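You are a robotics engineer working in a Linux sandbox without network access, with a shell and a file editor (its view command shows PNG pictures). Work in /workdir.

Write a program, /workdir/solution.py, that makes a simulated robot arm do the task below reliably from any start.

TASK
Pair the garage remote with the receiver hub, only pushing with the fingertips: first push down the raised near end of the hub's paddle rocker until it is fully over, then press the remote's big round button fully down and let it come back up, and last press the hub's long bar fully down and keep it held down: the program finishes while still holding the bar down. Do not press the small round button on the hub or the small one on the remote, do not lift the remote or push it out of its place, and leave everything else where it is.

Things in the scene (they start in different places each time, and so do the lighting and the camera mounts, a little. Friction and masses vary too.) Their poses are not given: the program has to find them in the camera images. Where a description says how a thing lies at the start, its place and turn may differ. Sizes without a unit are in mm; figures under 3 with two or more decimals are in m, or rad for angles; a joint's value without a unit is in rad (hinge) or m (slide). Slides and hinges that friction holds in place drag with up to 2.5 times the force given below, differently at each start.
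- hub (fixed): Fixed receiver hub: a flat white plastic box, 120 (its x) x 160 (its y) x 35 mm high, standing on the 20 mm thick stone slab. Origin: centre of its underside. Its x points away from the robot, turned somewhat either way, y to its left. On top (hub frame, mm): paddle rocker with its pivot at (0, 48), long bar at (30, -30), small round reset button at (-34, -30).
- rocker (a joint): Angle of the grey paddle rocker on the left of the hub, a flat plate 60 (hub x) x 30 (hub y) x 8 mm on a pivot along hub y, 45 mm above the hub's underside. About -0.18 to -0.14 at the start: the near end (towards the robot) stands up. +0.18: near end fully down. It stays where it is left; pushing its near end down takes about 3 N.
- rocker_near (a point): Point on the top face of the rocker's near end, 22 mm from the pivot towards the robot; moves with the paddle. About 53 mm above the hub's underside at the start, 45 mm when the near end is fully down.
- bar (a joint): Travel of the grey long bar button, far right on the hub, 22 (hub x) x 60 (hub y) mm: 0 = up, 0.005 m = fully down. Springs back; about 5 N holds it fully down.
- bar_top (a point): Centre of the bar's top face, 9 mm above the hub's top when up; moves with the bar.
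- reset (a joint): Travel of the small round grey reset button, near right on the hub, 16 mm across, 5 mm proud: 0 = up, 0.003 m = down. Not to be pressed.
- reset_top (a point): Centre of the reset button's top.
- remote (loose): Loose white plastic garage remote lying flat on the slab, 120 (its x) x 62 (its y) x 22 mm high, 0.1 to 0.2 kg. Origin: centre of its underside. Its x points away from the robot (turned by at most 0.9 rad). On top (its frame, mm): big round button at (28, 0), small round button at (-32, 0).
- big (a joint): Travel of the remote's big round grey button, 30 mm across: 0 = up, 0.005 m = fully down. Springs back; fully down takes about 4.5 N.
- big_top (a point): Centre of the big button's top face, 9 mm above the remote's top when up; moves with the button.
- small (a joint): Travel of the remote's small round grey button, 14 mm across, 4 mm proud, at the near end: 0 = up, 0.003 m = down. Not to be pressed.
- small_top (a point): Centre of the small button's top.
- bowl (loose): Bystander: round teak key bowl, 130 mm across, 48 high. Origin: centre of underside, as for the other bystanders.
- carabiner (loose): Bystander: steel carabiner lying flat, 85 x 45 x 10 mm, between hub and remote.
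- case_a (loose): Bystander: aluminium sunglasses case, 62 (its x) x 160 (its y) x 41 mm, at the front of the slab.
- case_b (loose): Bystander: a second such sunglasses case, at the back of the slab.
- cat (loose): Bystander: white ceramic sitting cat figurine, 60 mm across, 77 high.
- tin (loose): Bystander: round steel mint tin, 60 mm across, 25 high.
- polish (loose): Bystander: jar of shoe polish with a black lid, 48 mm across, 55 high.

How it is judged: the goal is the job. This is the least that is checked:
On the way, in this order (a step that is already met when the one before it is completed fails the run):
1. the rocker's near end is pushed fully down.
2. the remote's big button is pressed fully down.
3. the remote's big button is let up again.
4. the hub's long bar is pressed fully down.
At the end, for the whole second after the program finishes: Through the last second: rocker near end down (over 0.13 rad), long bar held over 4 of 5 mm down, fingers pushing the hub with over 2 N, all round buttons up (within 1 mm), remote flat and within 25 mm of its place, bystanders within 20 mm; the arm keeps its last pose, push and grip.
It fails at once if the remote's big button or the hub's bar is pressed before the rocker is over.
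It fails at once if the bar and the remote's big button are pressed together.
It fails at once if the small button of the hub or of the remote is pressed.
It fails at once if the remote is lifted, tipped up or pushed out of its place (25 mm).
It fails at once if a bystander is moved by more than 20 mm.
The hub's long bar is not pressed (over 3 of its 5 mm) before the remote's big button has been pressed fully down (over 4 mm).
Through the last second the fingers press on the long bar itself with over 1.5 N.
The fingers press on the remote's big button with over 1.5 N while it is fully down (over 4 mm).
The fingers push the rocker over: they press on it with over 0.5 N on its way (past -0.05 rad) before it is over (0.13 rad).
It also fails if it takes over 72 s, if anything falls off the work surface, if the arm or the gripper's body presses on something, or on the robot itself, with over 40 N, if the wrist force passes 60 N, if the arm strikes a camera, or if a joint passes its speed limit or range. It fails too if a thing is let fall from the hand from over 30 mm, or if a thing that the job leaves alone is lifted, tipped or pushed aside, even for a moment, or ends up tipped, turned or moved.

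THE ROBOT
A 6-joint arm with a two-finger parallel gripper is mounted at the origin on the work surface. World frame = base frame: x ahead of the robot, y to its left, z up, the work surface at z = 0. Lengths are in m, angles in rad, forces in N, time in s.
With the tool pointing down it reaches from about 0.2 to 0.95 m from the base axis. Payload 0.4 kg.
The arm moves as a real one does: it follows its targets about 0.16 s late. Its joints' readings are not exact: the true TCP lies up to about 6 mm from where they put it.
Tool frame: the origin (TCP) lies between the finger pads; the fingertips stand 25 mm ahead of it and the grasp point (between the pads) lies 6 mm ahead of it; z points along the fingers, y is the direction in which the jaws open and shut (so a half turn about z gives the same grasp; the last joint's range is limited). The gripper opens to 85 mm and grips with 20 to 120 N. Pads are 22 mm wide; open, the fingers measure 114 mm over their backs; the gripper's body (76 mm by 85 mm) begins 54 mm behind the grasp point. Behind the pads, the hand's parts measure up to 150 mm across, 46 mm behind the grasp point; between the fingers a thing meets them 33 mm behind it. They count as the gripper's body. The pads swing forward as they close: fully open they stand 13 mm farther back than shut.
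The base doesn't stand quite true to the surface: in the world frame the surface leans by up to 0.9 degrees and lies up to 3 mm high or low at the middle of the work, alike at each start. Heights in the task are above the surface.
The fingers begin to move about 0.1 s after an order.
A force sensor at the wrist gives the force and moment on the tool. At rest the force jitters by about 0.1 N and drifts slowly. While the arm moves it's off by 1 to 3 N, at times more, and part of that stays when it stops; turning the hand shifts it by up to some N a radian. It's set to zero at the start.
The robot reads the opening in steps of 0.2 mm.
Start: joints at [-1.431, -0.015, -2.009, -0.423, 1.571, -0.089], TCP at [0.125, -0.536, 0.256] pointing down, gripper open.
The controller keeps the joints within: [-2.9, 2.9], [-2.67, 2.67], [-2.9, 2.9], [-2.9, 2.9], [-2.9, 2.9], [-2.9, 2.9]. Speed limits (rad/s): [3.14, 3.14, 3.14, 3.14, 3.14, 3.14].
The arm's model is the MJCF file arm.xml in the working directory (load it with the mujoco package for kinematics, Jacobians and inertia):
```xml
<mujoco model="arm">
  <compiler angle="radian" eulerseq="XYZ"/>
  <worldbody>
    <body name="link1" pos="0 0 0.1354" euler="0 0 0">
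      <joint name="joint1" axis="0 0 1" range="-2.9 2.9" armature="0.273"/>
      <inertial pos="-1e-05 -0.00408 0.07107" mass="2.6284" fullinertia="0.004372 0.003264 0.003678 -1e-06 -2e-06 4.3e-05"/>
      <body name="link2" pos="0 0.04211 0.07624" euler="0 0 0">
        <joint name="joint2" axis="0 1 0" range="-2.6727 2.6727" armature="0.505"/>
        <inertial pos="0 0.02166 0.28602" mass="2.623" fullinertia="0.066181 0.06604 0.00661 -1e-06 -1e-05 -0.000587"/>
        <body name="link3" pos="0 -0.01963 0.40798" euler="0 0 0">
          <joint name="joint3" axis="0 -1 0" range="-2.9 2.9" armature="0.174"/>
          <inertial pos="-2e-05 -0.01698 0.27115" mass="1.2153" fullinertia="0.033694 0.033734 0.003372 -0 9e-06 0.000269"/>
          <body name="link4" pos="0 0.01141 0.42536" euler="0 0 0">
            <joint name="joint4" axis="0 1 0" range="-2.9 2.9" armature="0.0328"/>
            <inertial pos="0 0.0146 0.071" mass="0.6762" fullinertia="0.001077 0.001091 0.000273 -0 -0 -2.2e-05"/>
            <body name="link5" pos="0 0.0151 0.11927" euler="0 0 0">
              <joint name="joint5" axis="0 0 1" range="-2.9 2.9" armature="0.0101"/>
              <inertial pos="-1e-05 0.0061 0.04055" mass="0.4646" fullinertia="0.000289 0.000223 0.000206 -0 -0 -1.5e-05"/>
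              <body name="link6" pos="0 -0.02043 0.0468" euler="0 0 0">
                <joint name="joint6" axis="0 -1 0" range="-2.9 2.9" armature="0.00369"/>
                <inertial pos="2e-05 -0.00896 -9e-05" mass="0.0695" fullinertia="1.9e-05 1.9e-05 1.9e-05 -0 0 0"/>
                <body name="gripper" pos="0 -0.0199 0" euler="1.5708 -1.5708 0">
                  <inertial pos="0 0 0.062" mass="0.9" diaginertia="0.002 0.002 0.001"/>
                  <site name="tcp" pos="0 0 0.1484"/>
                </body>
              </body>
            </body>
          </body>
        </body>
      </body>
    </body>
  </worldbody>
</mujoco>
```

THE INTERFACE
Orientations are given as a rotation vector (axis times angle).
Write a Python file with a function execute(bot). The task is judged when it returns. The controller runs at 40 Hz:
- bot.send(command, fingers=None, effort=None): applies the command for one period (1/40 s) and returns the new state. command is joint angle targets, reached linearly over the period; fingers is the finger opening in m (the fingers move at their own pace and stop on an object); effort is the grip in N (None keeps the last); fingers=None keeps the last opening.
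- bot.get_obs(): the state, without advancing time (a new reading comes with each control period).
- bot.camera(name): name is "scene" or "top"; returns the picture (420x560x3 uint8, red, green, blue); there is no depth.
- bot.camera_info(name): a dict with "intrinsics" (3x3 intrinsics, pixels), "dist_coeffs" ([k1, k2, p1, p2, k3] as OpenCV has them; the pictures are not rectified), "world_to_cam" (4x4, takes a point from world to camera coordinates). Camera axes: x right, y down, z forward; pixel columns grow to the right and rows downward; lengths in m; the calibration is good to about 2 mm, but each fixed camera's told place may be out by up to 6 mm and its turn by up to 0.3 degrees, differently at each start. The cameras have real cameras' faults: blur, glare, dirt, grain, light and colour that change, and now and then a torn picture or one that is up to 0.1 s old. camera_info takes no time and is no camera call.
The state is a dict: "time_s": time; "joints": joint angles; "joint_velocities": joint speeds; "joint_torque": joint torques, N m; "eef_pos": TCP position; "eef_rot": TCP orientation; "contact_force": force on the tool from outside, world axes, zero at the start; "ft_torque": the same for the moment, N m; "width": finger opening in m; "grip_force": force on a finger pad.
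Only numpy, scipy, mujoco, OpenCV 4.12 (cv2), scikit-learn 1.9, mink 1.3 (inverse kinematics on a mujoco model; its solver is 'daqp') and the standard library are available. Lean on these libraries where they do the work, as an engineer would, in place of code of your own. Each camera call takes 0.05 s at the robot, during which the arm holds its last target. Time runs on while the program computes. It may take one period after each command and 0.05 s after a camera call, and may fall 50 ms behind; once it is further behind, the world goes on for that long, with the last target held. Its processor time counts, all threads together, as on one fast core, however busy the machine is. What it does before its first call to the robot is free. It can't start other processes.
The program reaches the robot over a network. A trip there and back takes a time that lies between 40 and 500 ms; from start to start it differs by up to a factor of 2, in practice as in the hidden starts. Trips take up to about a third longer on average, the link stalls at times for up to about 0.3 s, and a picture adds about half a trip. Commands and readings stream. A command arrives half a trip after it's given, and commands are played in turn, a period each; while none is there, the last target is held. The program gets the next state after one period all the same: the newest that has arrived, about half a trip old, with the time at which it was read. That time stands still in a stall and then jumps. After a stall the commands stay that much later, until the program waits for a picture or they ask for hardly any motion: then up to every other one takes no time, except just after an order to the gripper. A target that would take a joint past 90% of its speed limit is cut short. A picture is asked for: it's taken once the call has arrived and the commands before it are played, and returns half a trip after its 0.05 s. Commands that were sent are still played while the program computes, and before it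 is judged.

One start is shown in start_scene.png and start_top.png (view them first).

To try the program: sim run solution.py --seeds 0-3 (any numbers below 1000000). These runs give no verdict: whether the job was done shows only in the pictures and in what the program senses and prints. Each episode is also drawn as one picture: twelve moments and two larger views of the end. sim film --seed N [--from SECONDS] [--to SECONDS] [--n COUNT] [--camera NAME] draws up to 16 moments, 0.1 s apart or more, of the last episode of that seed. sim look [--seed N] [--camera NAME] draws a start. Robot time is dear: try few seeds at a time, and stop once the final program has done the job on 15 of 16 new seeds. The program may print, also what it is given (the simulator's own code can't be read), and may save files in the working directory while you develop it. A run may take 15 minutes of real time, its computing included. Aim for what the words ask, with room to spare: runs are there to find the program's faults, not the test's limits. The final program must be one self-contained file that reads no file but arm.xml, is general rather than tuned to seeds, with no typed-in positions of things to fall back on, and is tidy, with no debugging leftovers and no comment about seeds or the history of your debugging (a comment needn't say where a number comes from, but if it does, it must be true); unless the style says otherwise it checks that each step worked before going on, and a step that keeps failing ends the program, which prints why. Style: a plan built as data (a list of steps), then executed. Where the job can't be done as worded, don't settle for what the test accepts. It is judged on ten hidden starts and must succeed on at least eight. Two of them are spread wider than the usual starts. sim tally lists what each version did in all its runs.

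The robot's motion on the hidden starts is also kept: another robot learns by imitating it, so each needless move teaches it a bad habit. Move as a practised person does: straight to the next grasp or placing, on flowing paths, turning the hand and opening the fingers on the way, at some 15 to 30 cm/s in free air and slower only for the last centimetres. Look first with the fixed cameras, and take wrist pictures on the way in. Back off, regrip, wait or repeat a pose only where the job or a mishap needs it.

View /workdir/start_scene.png

View /workdir/start_top.png

```bash
cd /workdir; ls -la; cat arm.xml; sim --help; sim run --help; sim look --help; sim film --help; nproc
```

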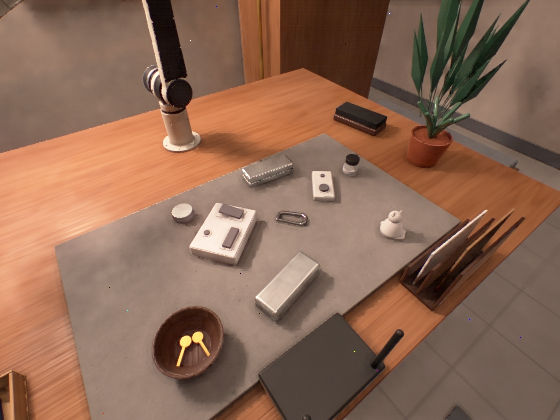

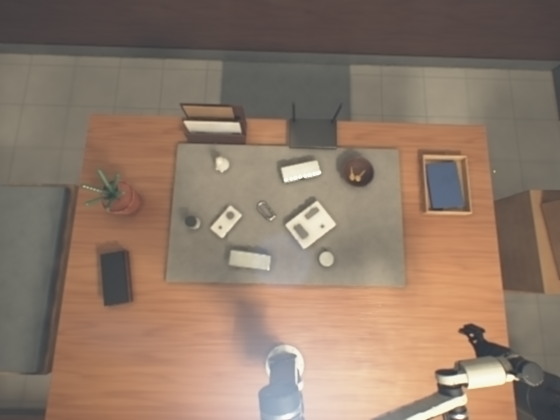

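```text
total 532
drwxr-xr-x  3 agent agent   4096 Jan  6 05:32 .
drwxr-xr-x 23 root  root    4096 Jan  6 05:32 ..
-rw-r--r--  1 agent agent   2070 Jan  1  1970 arm.xml
drwxr-xr-x  2 agent agent   4096 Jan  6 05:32 pics
-rw-r--r--  1 agent agent 316615 Jan  1  1970 start_scene.png
-rw-r--r--  1 agent agent 205687 Jan  1  1970 start_top.png
<mujoco model="arm">
  <compiler angle="radian" eulerseq="XYZ"/>
  <worldbody>
    <body name="link1" pos="0 0 0.1354" euler="0 0 0">
      <joint name="joint1" axis="0 0 1" range="-2.9 2.9" armature="0.273"/>
      <inertial pos="-1e-05 -0.00408 0.07107" mass="2.6284" fullinertia="0.004372 0.003264 0.003678 -1e-06 -2e-06 4.3e-05"/>
      <body name="link2" pos="0 0.04211 0.07624" euler="0 0 0">
        <joint name="joint2" axis="0 1 0" range="-2.6727 2.6727" armature="0.505"/>
        <inertial pos="0 0.02166 0.28602" mass="2.623" fullinertia="0.066181 0.06604 0.00661 -1e-06 -1e-05 -0.000587"/>
        <body name="link3" pos="0 -0.01963 0.40798" euler="0 0 0">
          <joint name="joint3" axis="0 -1 0" range="-2.9 2.9" armature="0.174"/>
          <inertial pos="-2e-05 -0.01698 0.27115" mass="1.2153" fullinertia="0.033694 0.033734 0.003372 -0 9e-06 0.000269"/>
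          <body name="link4" pos="0 0.01141 0.42536" euler="0 0 0">
            <joint name="joint4" axis="0 1 0" range="-2.9 2.9" armature="0.0328"/>
            <inertial pos="0 0.0146 0.071" mass="0.6762" fullinertia="0.001077 0.001091 0.000273 -0 -0 -2.2e-05"/>
            <body name="link5" pos="0 0.0151 0.11927" euler="0 0 0">
              <joint name="joint5" axis="0 0 1" range="-2.9 2.9" armature="0.0101"/>
              <inertial pos="-1e-05 0.0061 0.04055" mass="0.4646" fullinertia="0.000289 0.000223 0.000206 -0 -0 -1.5e-05"/>
              <body name="link6" pos="0 -0.02043 0.0468" euler="0 0 0">
                <joint name="joint6" axis="0 -1 0" range="-2.9 2.9" armature="0.00369"/>
                <inertial pos="2e-05 -0.00896 -9e-05" mass="0.0695" fullinertia="1.9e-05 1.9e-05 1.9e-05 -0 0 0"/>
                <body name="gripper" pos="0 -0.0199 0" euler="1.5708 -1.5708 0">
                  <inertial pos="0 0 0.062" mass="0.9" diaginertia="0.002 0.002 0.001"/>
                  <site name="tcp" pos="0 0 0.1484"/>
                </body>
              </body>
            </body>
          </body>
        </body>
      </body>
    </body>
  </worldbody>
</mujoco>usage: sim [-h] {run,look,film,tally} ...

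positional arguments:
  {run,look,film,tally}

options:
  -h, --help            show this help message and exit
usage: sim run [-h] [--seeds SEEDS] [--film] program

positional arguments:
  program

options:
  -h, --help     show this help message and exit
  --seeds SEEDS
  --film
usage: sim look [-h] [--seed SEED] [--camera CAMERA]

options:
  -h, --help       show this help message and exit
  --seed SEED
  --camera CAMERA
usage: sim film [-h] [--seed SEED] [--from START] [--to STOP] [--n N]
                [--camera CAMERA]

options:
  -h, --help       show this help message and exit
  --seed SEED
  --from START
  --to STOP
  --n N
  --camera CAMERA
4
```

```bash
cd /workdir; mkdir -p data; cat > cap.py <<'E'
import numpy as np, pickle, os, time
def execute(bot):
    d={'obs':bot.get_obs()}
    for n in ('scene','top'):
        d[n+'_info']=bot.camera_info(n); d[n]=[]
    for k in range(3):
        for n in ('scene','top'):
            d[n].append(bot.camera(n)); print(bot.get_obs()['time_s'])
    i=len(os.listdir('data'))
    pickle.dump(d,open('data/c%02d.pkl'%i,'wb'))
    print(i,d['obs'],d['scene_info'],d['top_info'])
E
time sim run cap.py --seeds 0-1; ls data pics; sim look --seed 5; ls pics
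```

```text
seed 0: ran (2.98 s)
  peaks (forces smoothed over 0.04 s; joint_speed as a share of its limit): {'wrist_N': 0.02, 'joint_speed': 0.0}
  printed:
    0.2083
    0.525
    0.8083
    1.075
    1.35
    1.6167
    0 {'time_s': 0.0, 'joints': array([-1.43062308, -0.01505039, -2.01219543, -0.41894352,  1.57175653,
           -0.08921981]), 'joint_velocities': array([ 0.00057335, -0.00073078, -0.00059611, -0.00010641, -0.00037579,
            0.00018183]), 'joint_torque': array([-2.66545920e-02, -1.69915184e+01,  1.35862756e+01, -2.81903077e+00,
           -3.58281969e-03,  1.52754032e-03]), 'eef_pos': array([ 0.12494666, -0.53358704,  0.25371203]), 'eef_rot': array([-2.45652726,  1.94900807,  0.00737932]), 'contact_force': array([0., 0., 0.]), 'ft_torque': array([-2.74281192e-05, -3.85922400e-04,  2.33448473e-04]), 'grip_force': 0.0, 'width': 0.08533} {'intrinsics': array([[288.32222222,   0.        , 279.5       ],
           [  0.        , 288.32222222, 209.5       ],
           [  0.        ,   0.        ,   1.        ]]), 'dist_coeffs': array([-0.0091,  0.0116,  0.    ,  0.    ,  0.    ]), 'world_to_cam': array([[ 5.92594422e-01,  8.05500993e-01, -3.25720814e-05,
            -3.54161121e-01],
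           [ 6.13675823e-01, -4.51497851e-01, -6.47728087e-01,
            -2.82689857e-01],
           [-5.21760324e-01,  3.83820063e-01, -7.61871593e-01,
             1.09562549e+00],
           [ 0.00000000e+00,  0.00000000e+00,  0.00000000e+00,
             1.00000000e+00]])} {'intrinsics': array([[305.98166667,   0.        , 280.67833333],
           [  0.        , 305.795     , 213.79333333],
           [  0.        ,   0.        ,   1.        ]]), 'dist_coeffs': array([0., 0., 0., 0., 0.]), 'world_to_cam': array([[-0.00730841, -0.99993762,  0.00844708,  0.01573071],
           [-0.97944319,  0.00545519, -0.2016464 ,  0.57946773],
           [ 0.20158774, -0.00974715, -0.97942196,  1.10913002],
           [ 0.        ,  0.        ,  0.        ,  1.        ]])}
seed 1: ran (3.23 s)
  peaks (forces smoothed over 0.04 s; joint_speed as a share of its limit): {'wrist_N': 0.02, 'joint_speed': 0.0}
  printed:
    0.225
    0.55
    0.8667
    1.2167
    1.5333
    1.85
    1 {'time_s': 0.0, 'joints': array([-1.43061386, -0.01504195, -2.01220827, -0.41895269,  1.57175914,
           -0.08919544]), 'joint_velocities': array([ 0.00013974, -0.00042512, -0.00050363,  0.00012846,  0.0008308 ,
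            0.00072894]), 'joint_torque': array([-2.57989042e-02, -1.69966927e+01,  1.35882286e+01, -2.81844478e+00,
            7.77574934e-04,  3.62374142e-03]), 'eef_pos': array([ 0.1249517 , -0.53358324,  0.25370184]), 'eef_rot': array([-2.4565045 ,  1.94902037,  0.00739041]), 'contact_force': array([0., 0., 0.]), 'ft_torque': array([0.00447306, 0.00298187, 0.0016855 ]), 'grip_force': 0.0, 'width': 0.08533} {'intrinsics': array([[288.32222222,   0.        , 279.5       ],
           [  0.        , 288.32222222, 209.5       ],
           [  0.        ,   0.        ,   1.        ]]), 'dist_coeffs': array([-0.0091,  0.0116,  0.    ,  0.    ,  0.    ]), 'world_to_cam': array([[ 0.62509962,  0.78052834,  0.00509697, -0.37985723],
           [ 0.57020141, -0.45217688, -0.68586181, -0.25420738],
           [-0.53302985,  0.43163826, -0.72771395,  1.07983204],
           [ 0.        ,  0.        ,  0.        ,  1.        ]])} {'intrinsics': array([[305.98166667,   0.        , 280.67833333],
           [  0.        , 305.795     , 213.79333333],
           [  0.        ,   0.        ,   1.        ]]), 'dist_coeffs': array([0., 0., 0., 0., 0.]), 'world_to_cam': array([[-0.04117465, -0.99914813, -0.00276988,  0.0508986 ],
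           [-0.9769306 ,  0.04084017, -0.20961558,  0.57410903],
           [ 0.20955013, -0.00592486, -0.97777995,  1.12851819],
           [ 0.        ,  0.        ,  0.        ,  1.        ]])}
2 run
data:
c00.pkl
c01.pkl

pics:
picture: /workdir/pics/look_1.png
look_1.png

real	0m4.695s
user	0m0.020s
sys	0m0.004s
```

```bash
cd /workdir; sed -i 's/; print(bot.get_obs().*$//; s/print(i,d.*/print(i)/' cap.py; sim run cap.py --seeds 2-19 | grep -c ran; cat > v.py <<'E'
import pickle,cv2,numpy as np,glob
D=[pickle.load(open(f,'rb')) for f in sorted(glob.glob('data/c*.pkl'))]
def grid(L,n): return np.vstack([np.hstack(L[i:i+n]) for i in range(0,len(L),n)])
cv2.imwrite('g1.png',grid([d['scene'][0][80:400,60:500] for d in D],4)[...,::-1])
cv2.imwrite('g2.png',grid([cv2.resize(d['top'][0][120:310,150:430],None,fx=1.6,fy=1.6,interpolation=cv2.INTER_CUBIC) for d in D],4)[...,::-1])
E
python3 v.py
```

View /workdir/g1.png

View /workdir/g2.png

```text
18
```

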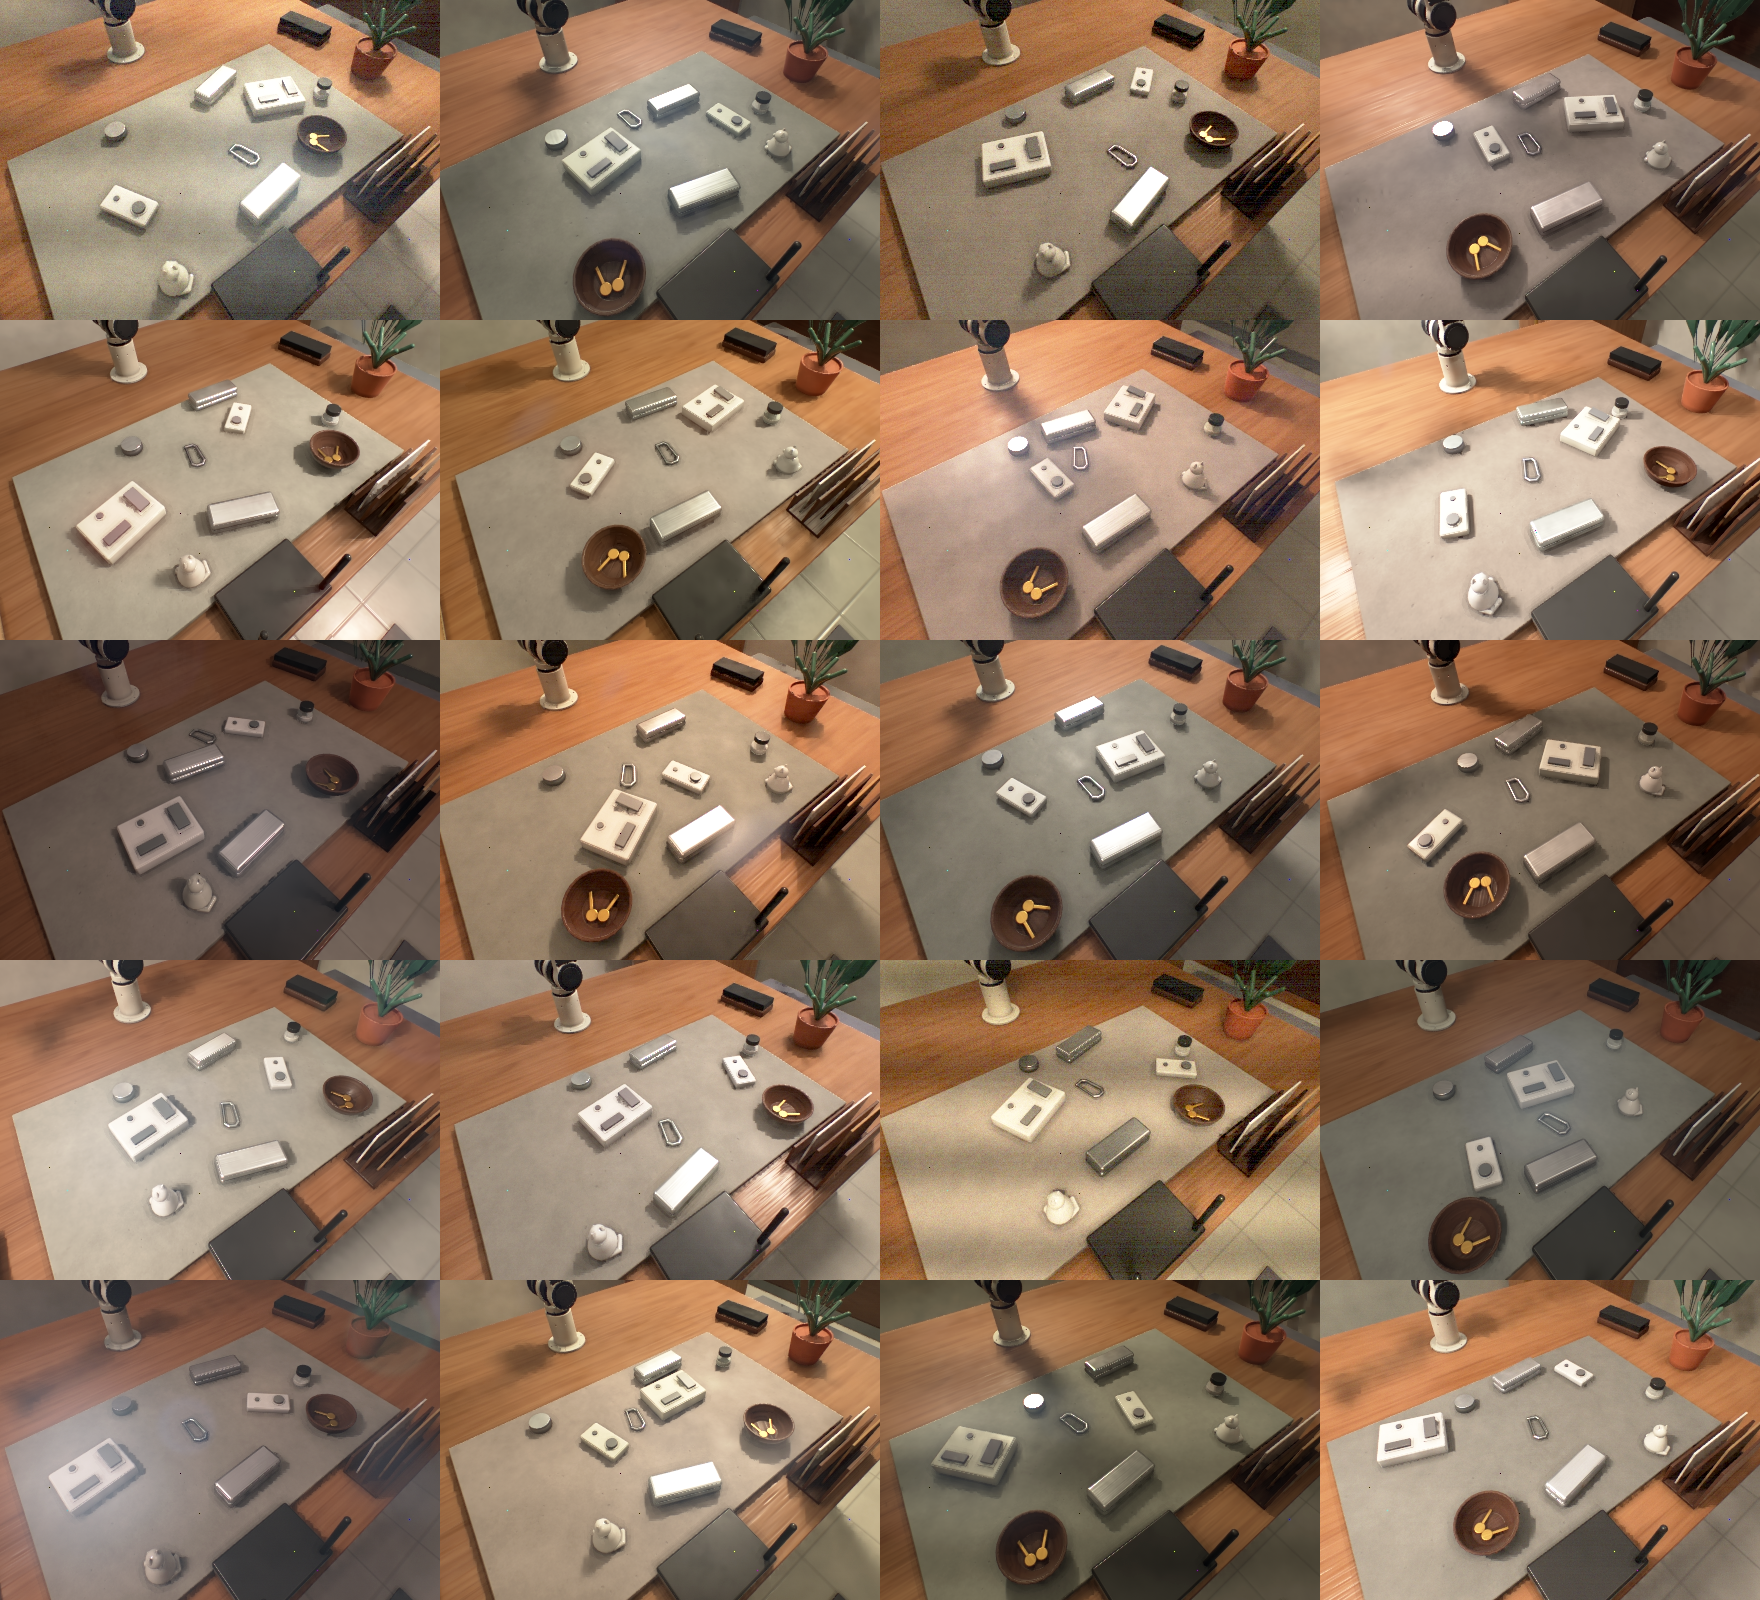

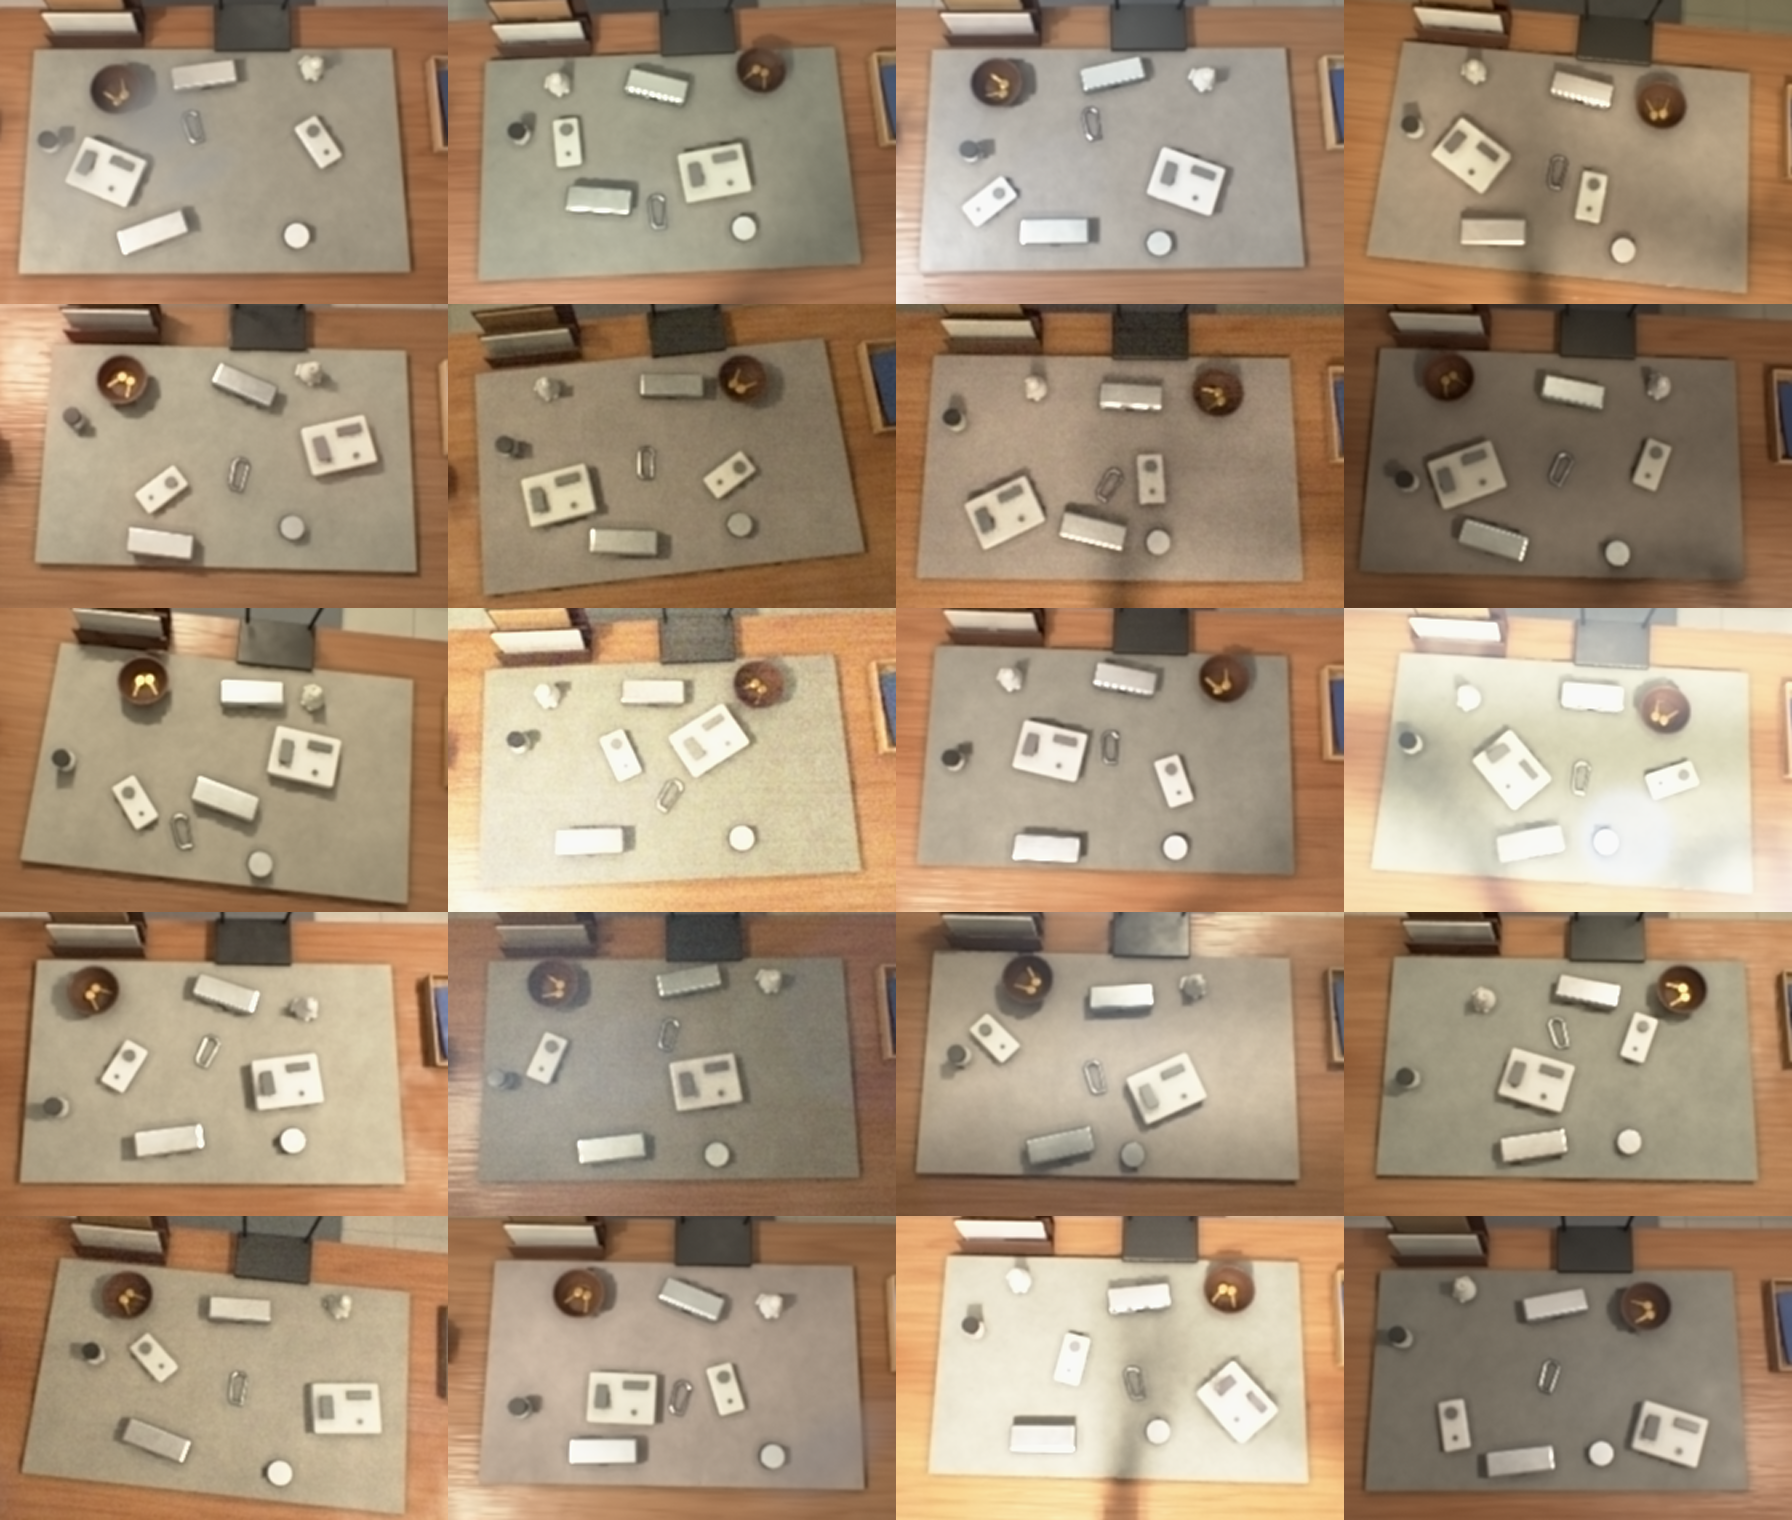

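```bash
cd /workdir; cat > v2.py <<'E'
import pickle,cv2,numpy as np,glob
D=[pickle.load(open(f,'rb')) for f in sorted(glob.glob('data/c*.pkl'))]
def rect(img,info,z):
    xs=np.arange(0.95,0.25,-0.001);ys=np.arange(0.5,-0.5,-0.001)
    X,Y=np.meshgrid(xs,ys,indexing='ij');P=np.stack([X,Y,0*X+z],-1).reshape(-1,3)
    T=info['world_to_cam'];c=P@T[:3,:3].T+T[:3,3];u=c[:,:2]/c[:,2:];r=(u**2).sum(1,keepdims=True);k=info['dist_coeffs']
    u=u*(1+k[0]*r+k[1]*r*r);K=info['intrinsics'];u=(u*[K[0,0],K[1,1]]+K[:2,2]).reshape(X.shape+(2,)).astype('f4')
    return cv2.remap(img,u,None,cv2.INTER_CUBIC)
cv2.imwrite('g1.png',np.vstack([np.hstack([rect(D[i][n][0],D[i][n+'_info'],.055) for n in('scene','top')]) for i in (4,11)])[...,::-1])
cv2.imwrite('g2.png',cv2.resize(D[4]['scene'][0][220:340,120:250],None,fx=7,fy=7,interpolation=cv2.INTER_CUBIC)[...,::-1])
for d in D[:6]:
  for n in('scene','top'):
    T=d[n+'_info']['world_to_cam'];print(n,(-T[:3,:3].T@T[:3,3]).round(3),[round(x.mean(),1) for x in d[n]],end=' ')
  print()
E
python3 v2.py
```

View /workdir/g1.png

View /workdir/g2.png

```text
scene [ 0.955 -0.263  0.652] [np.float64(119.7), np.float64(117.2), np.float64(112.5)] top [0.344 0.023 1.203] [np.float64(124.5), np.float64(126.5), np.float64(122.3)] 
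scene [ 0.958 -0.285  0.613] [np.float64(97.6), np.float64(94.7), np.float64(97.4)] top [0.326 0.034 1.224] [np.float64(121.8), np.float64(119.4), np.float64(119.4)] 
scene [ 0.961 -0.275  0.638] [np.float64(101.3), np.float64(101.1), np.float64(98.8)] top [0.336 0.046 1.215] [np.float64(143.4), np.float64(143.4), np.float64(143.4)] 
scene [ 0.971 -0.247  0.638] [np.float64(98.3), np.float64(98.7), np.float64(99.7)] top [0.328 0.021 1.227] [np.float64(111.5), np.float64(110.1), np.float64(111.7)] 
scene [ 0.974 -0.272  0.639] [np.float64(127.0), np.float64(127.6), np.float64(127.2)] top [0.351 0.034 1.23 ] [np.float64(117.7), np.float64(117.7), np.float64(117.7)] 
scene [ 0.974 -0.257  0.637] [np.float64(109.4), np.float64(109.1), np.float64(107.3)] top [0.338 0.051 1.229] [np.float64(95.0), np.float64(97.3), np.float64(97.3)]
```

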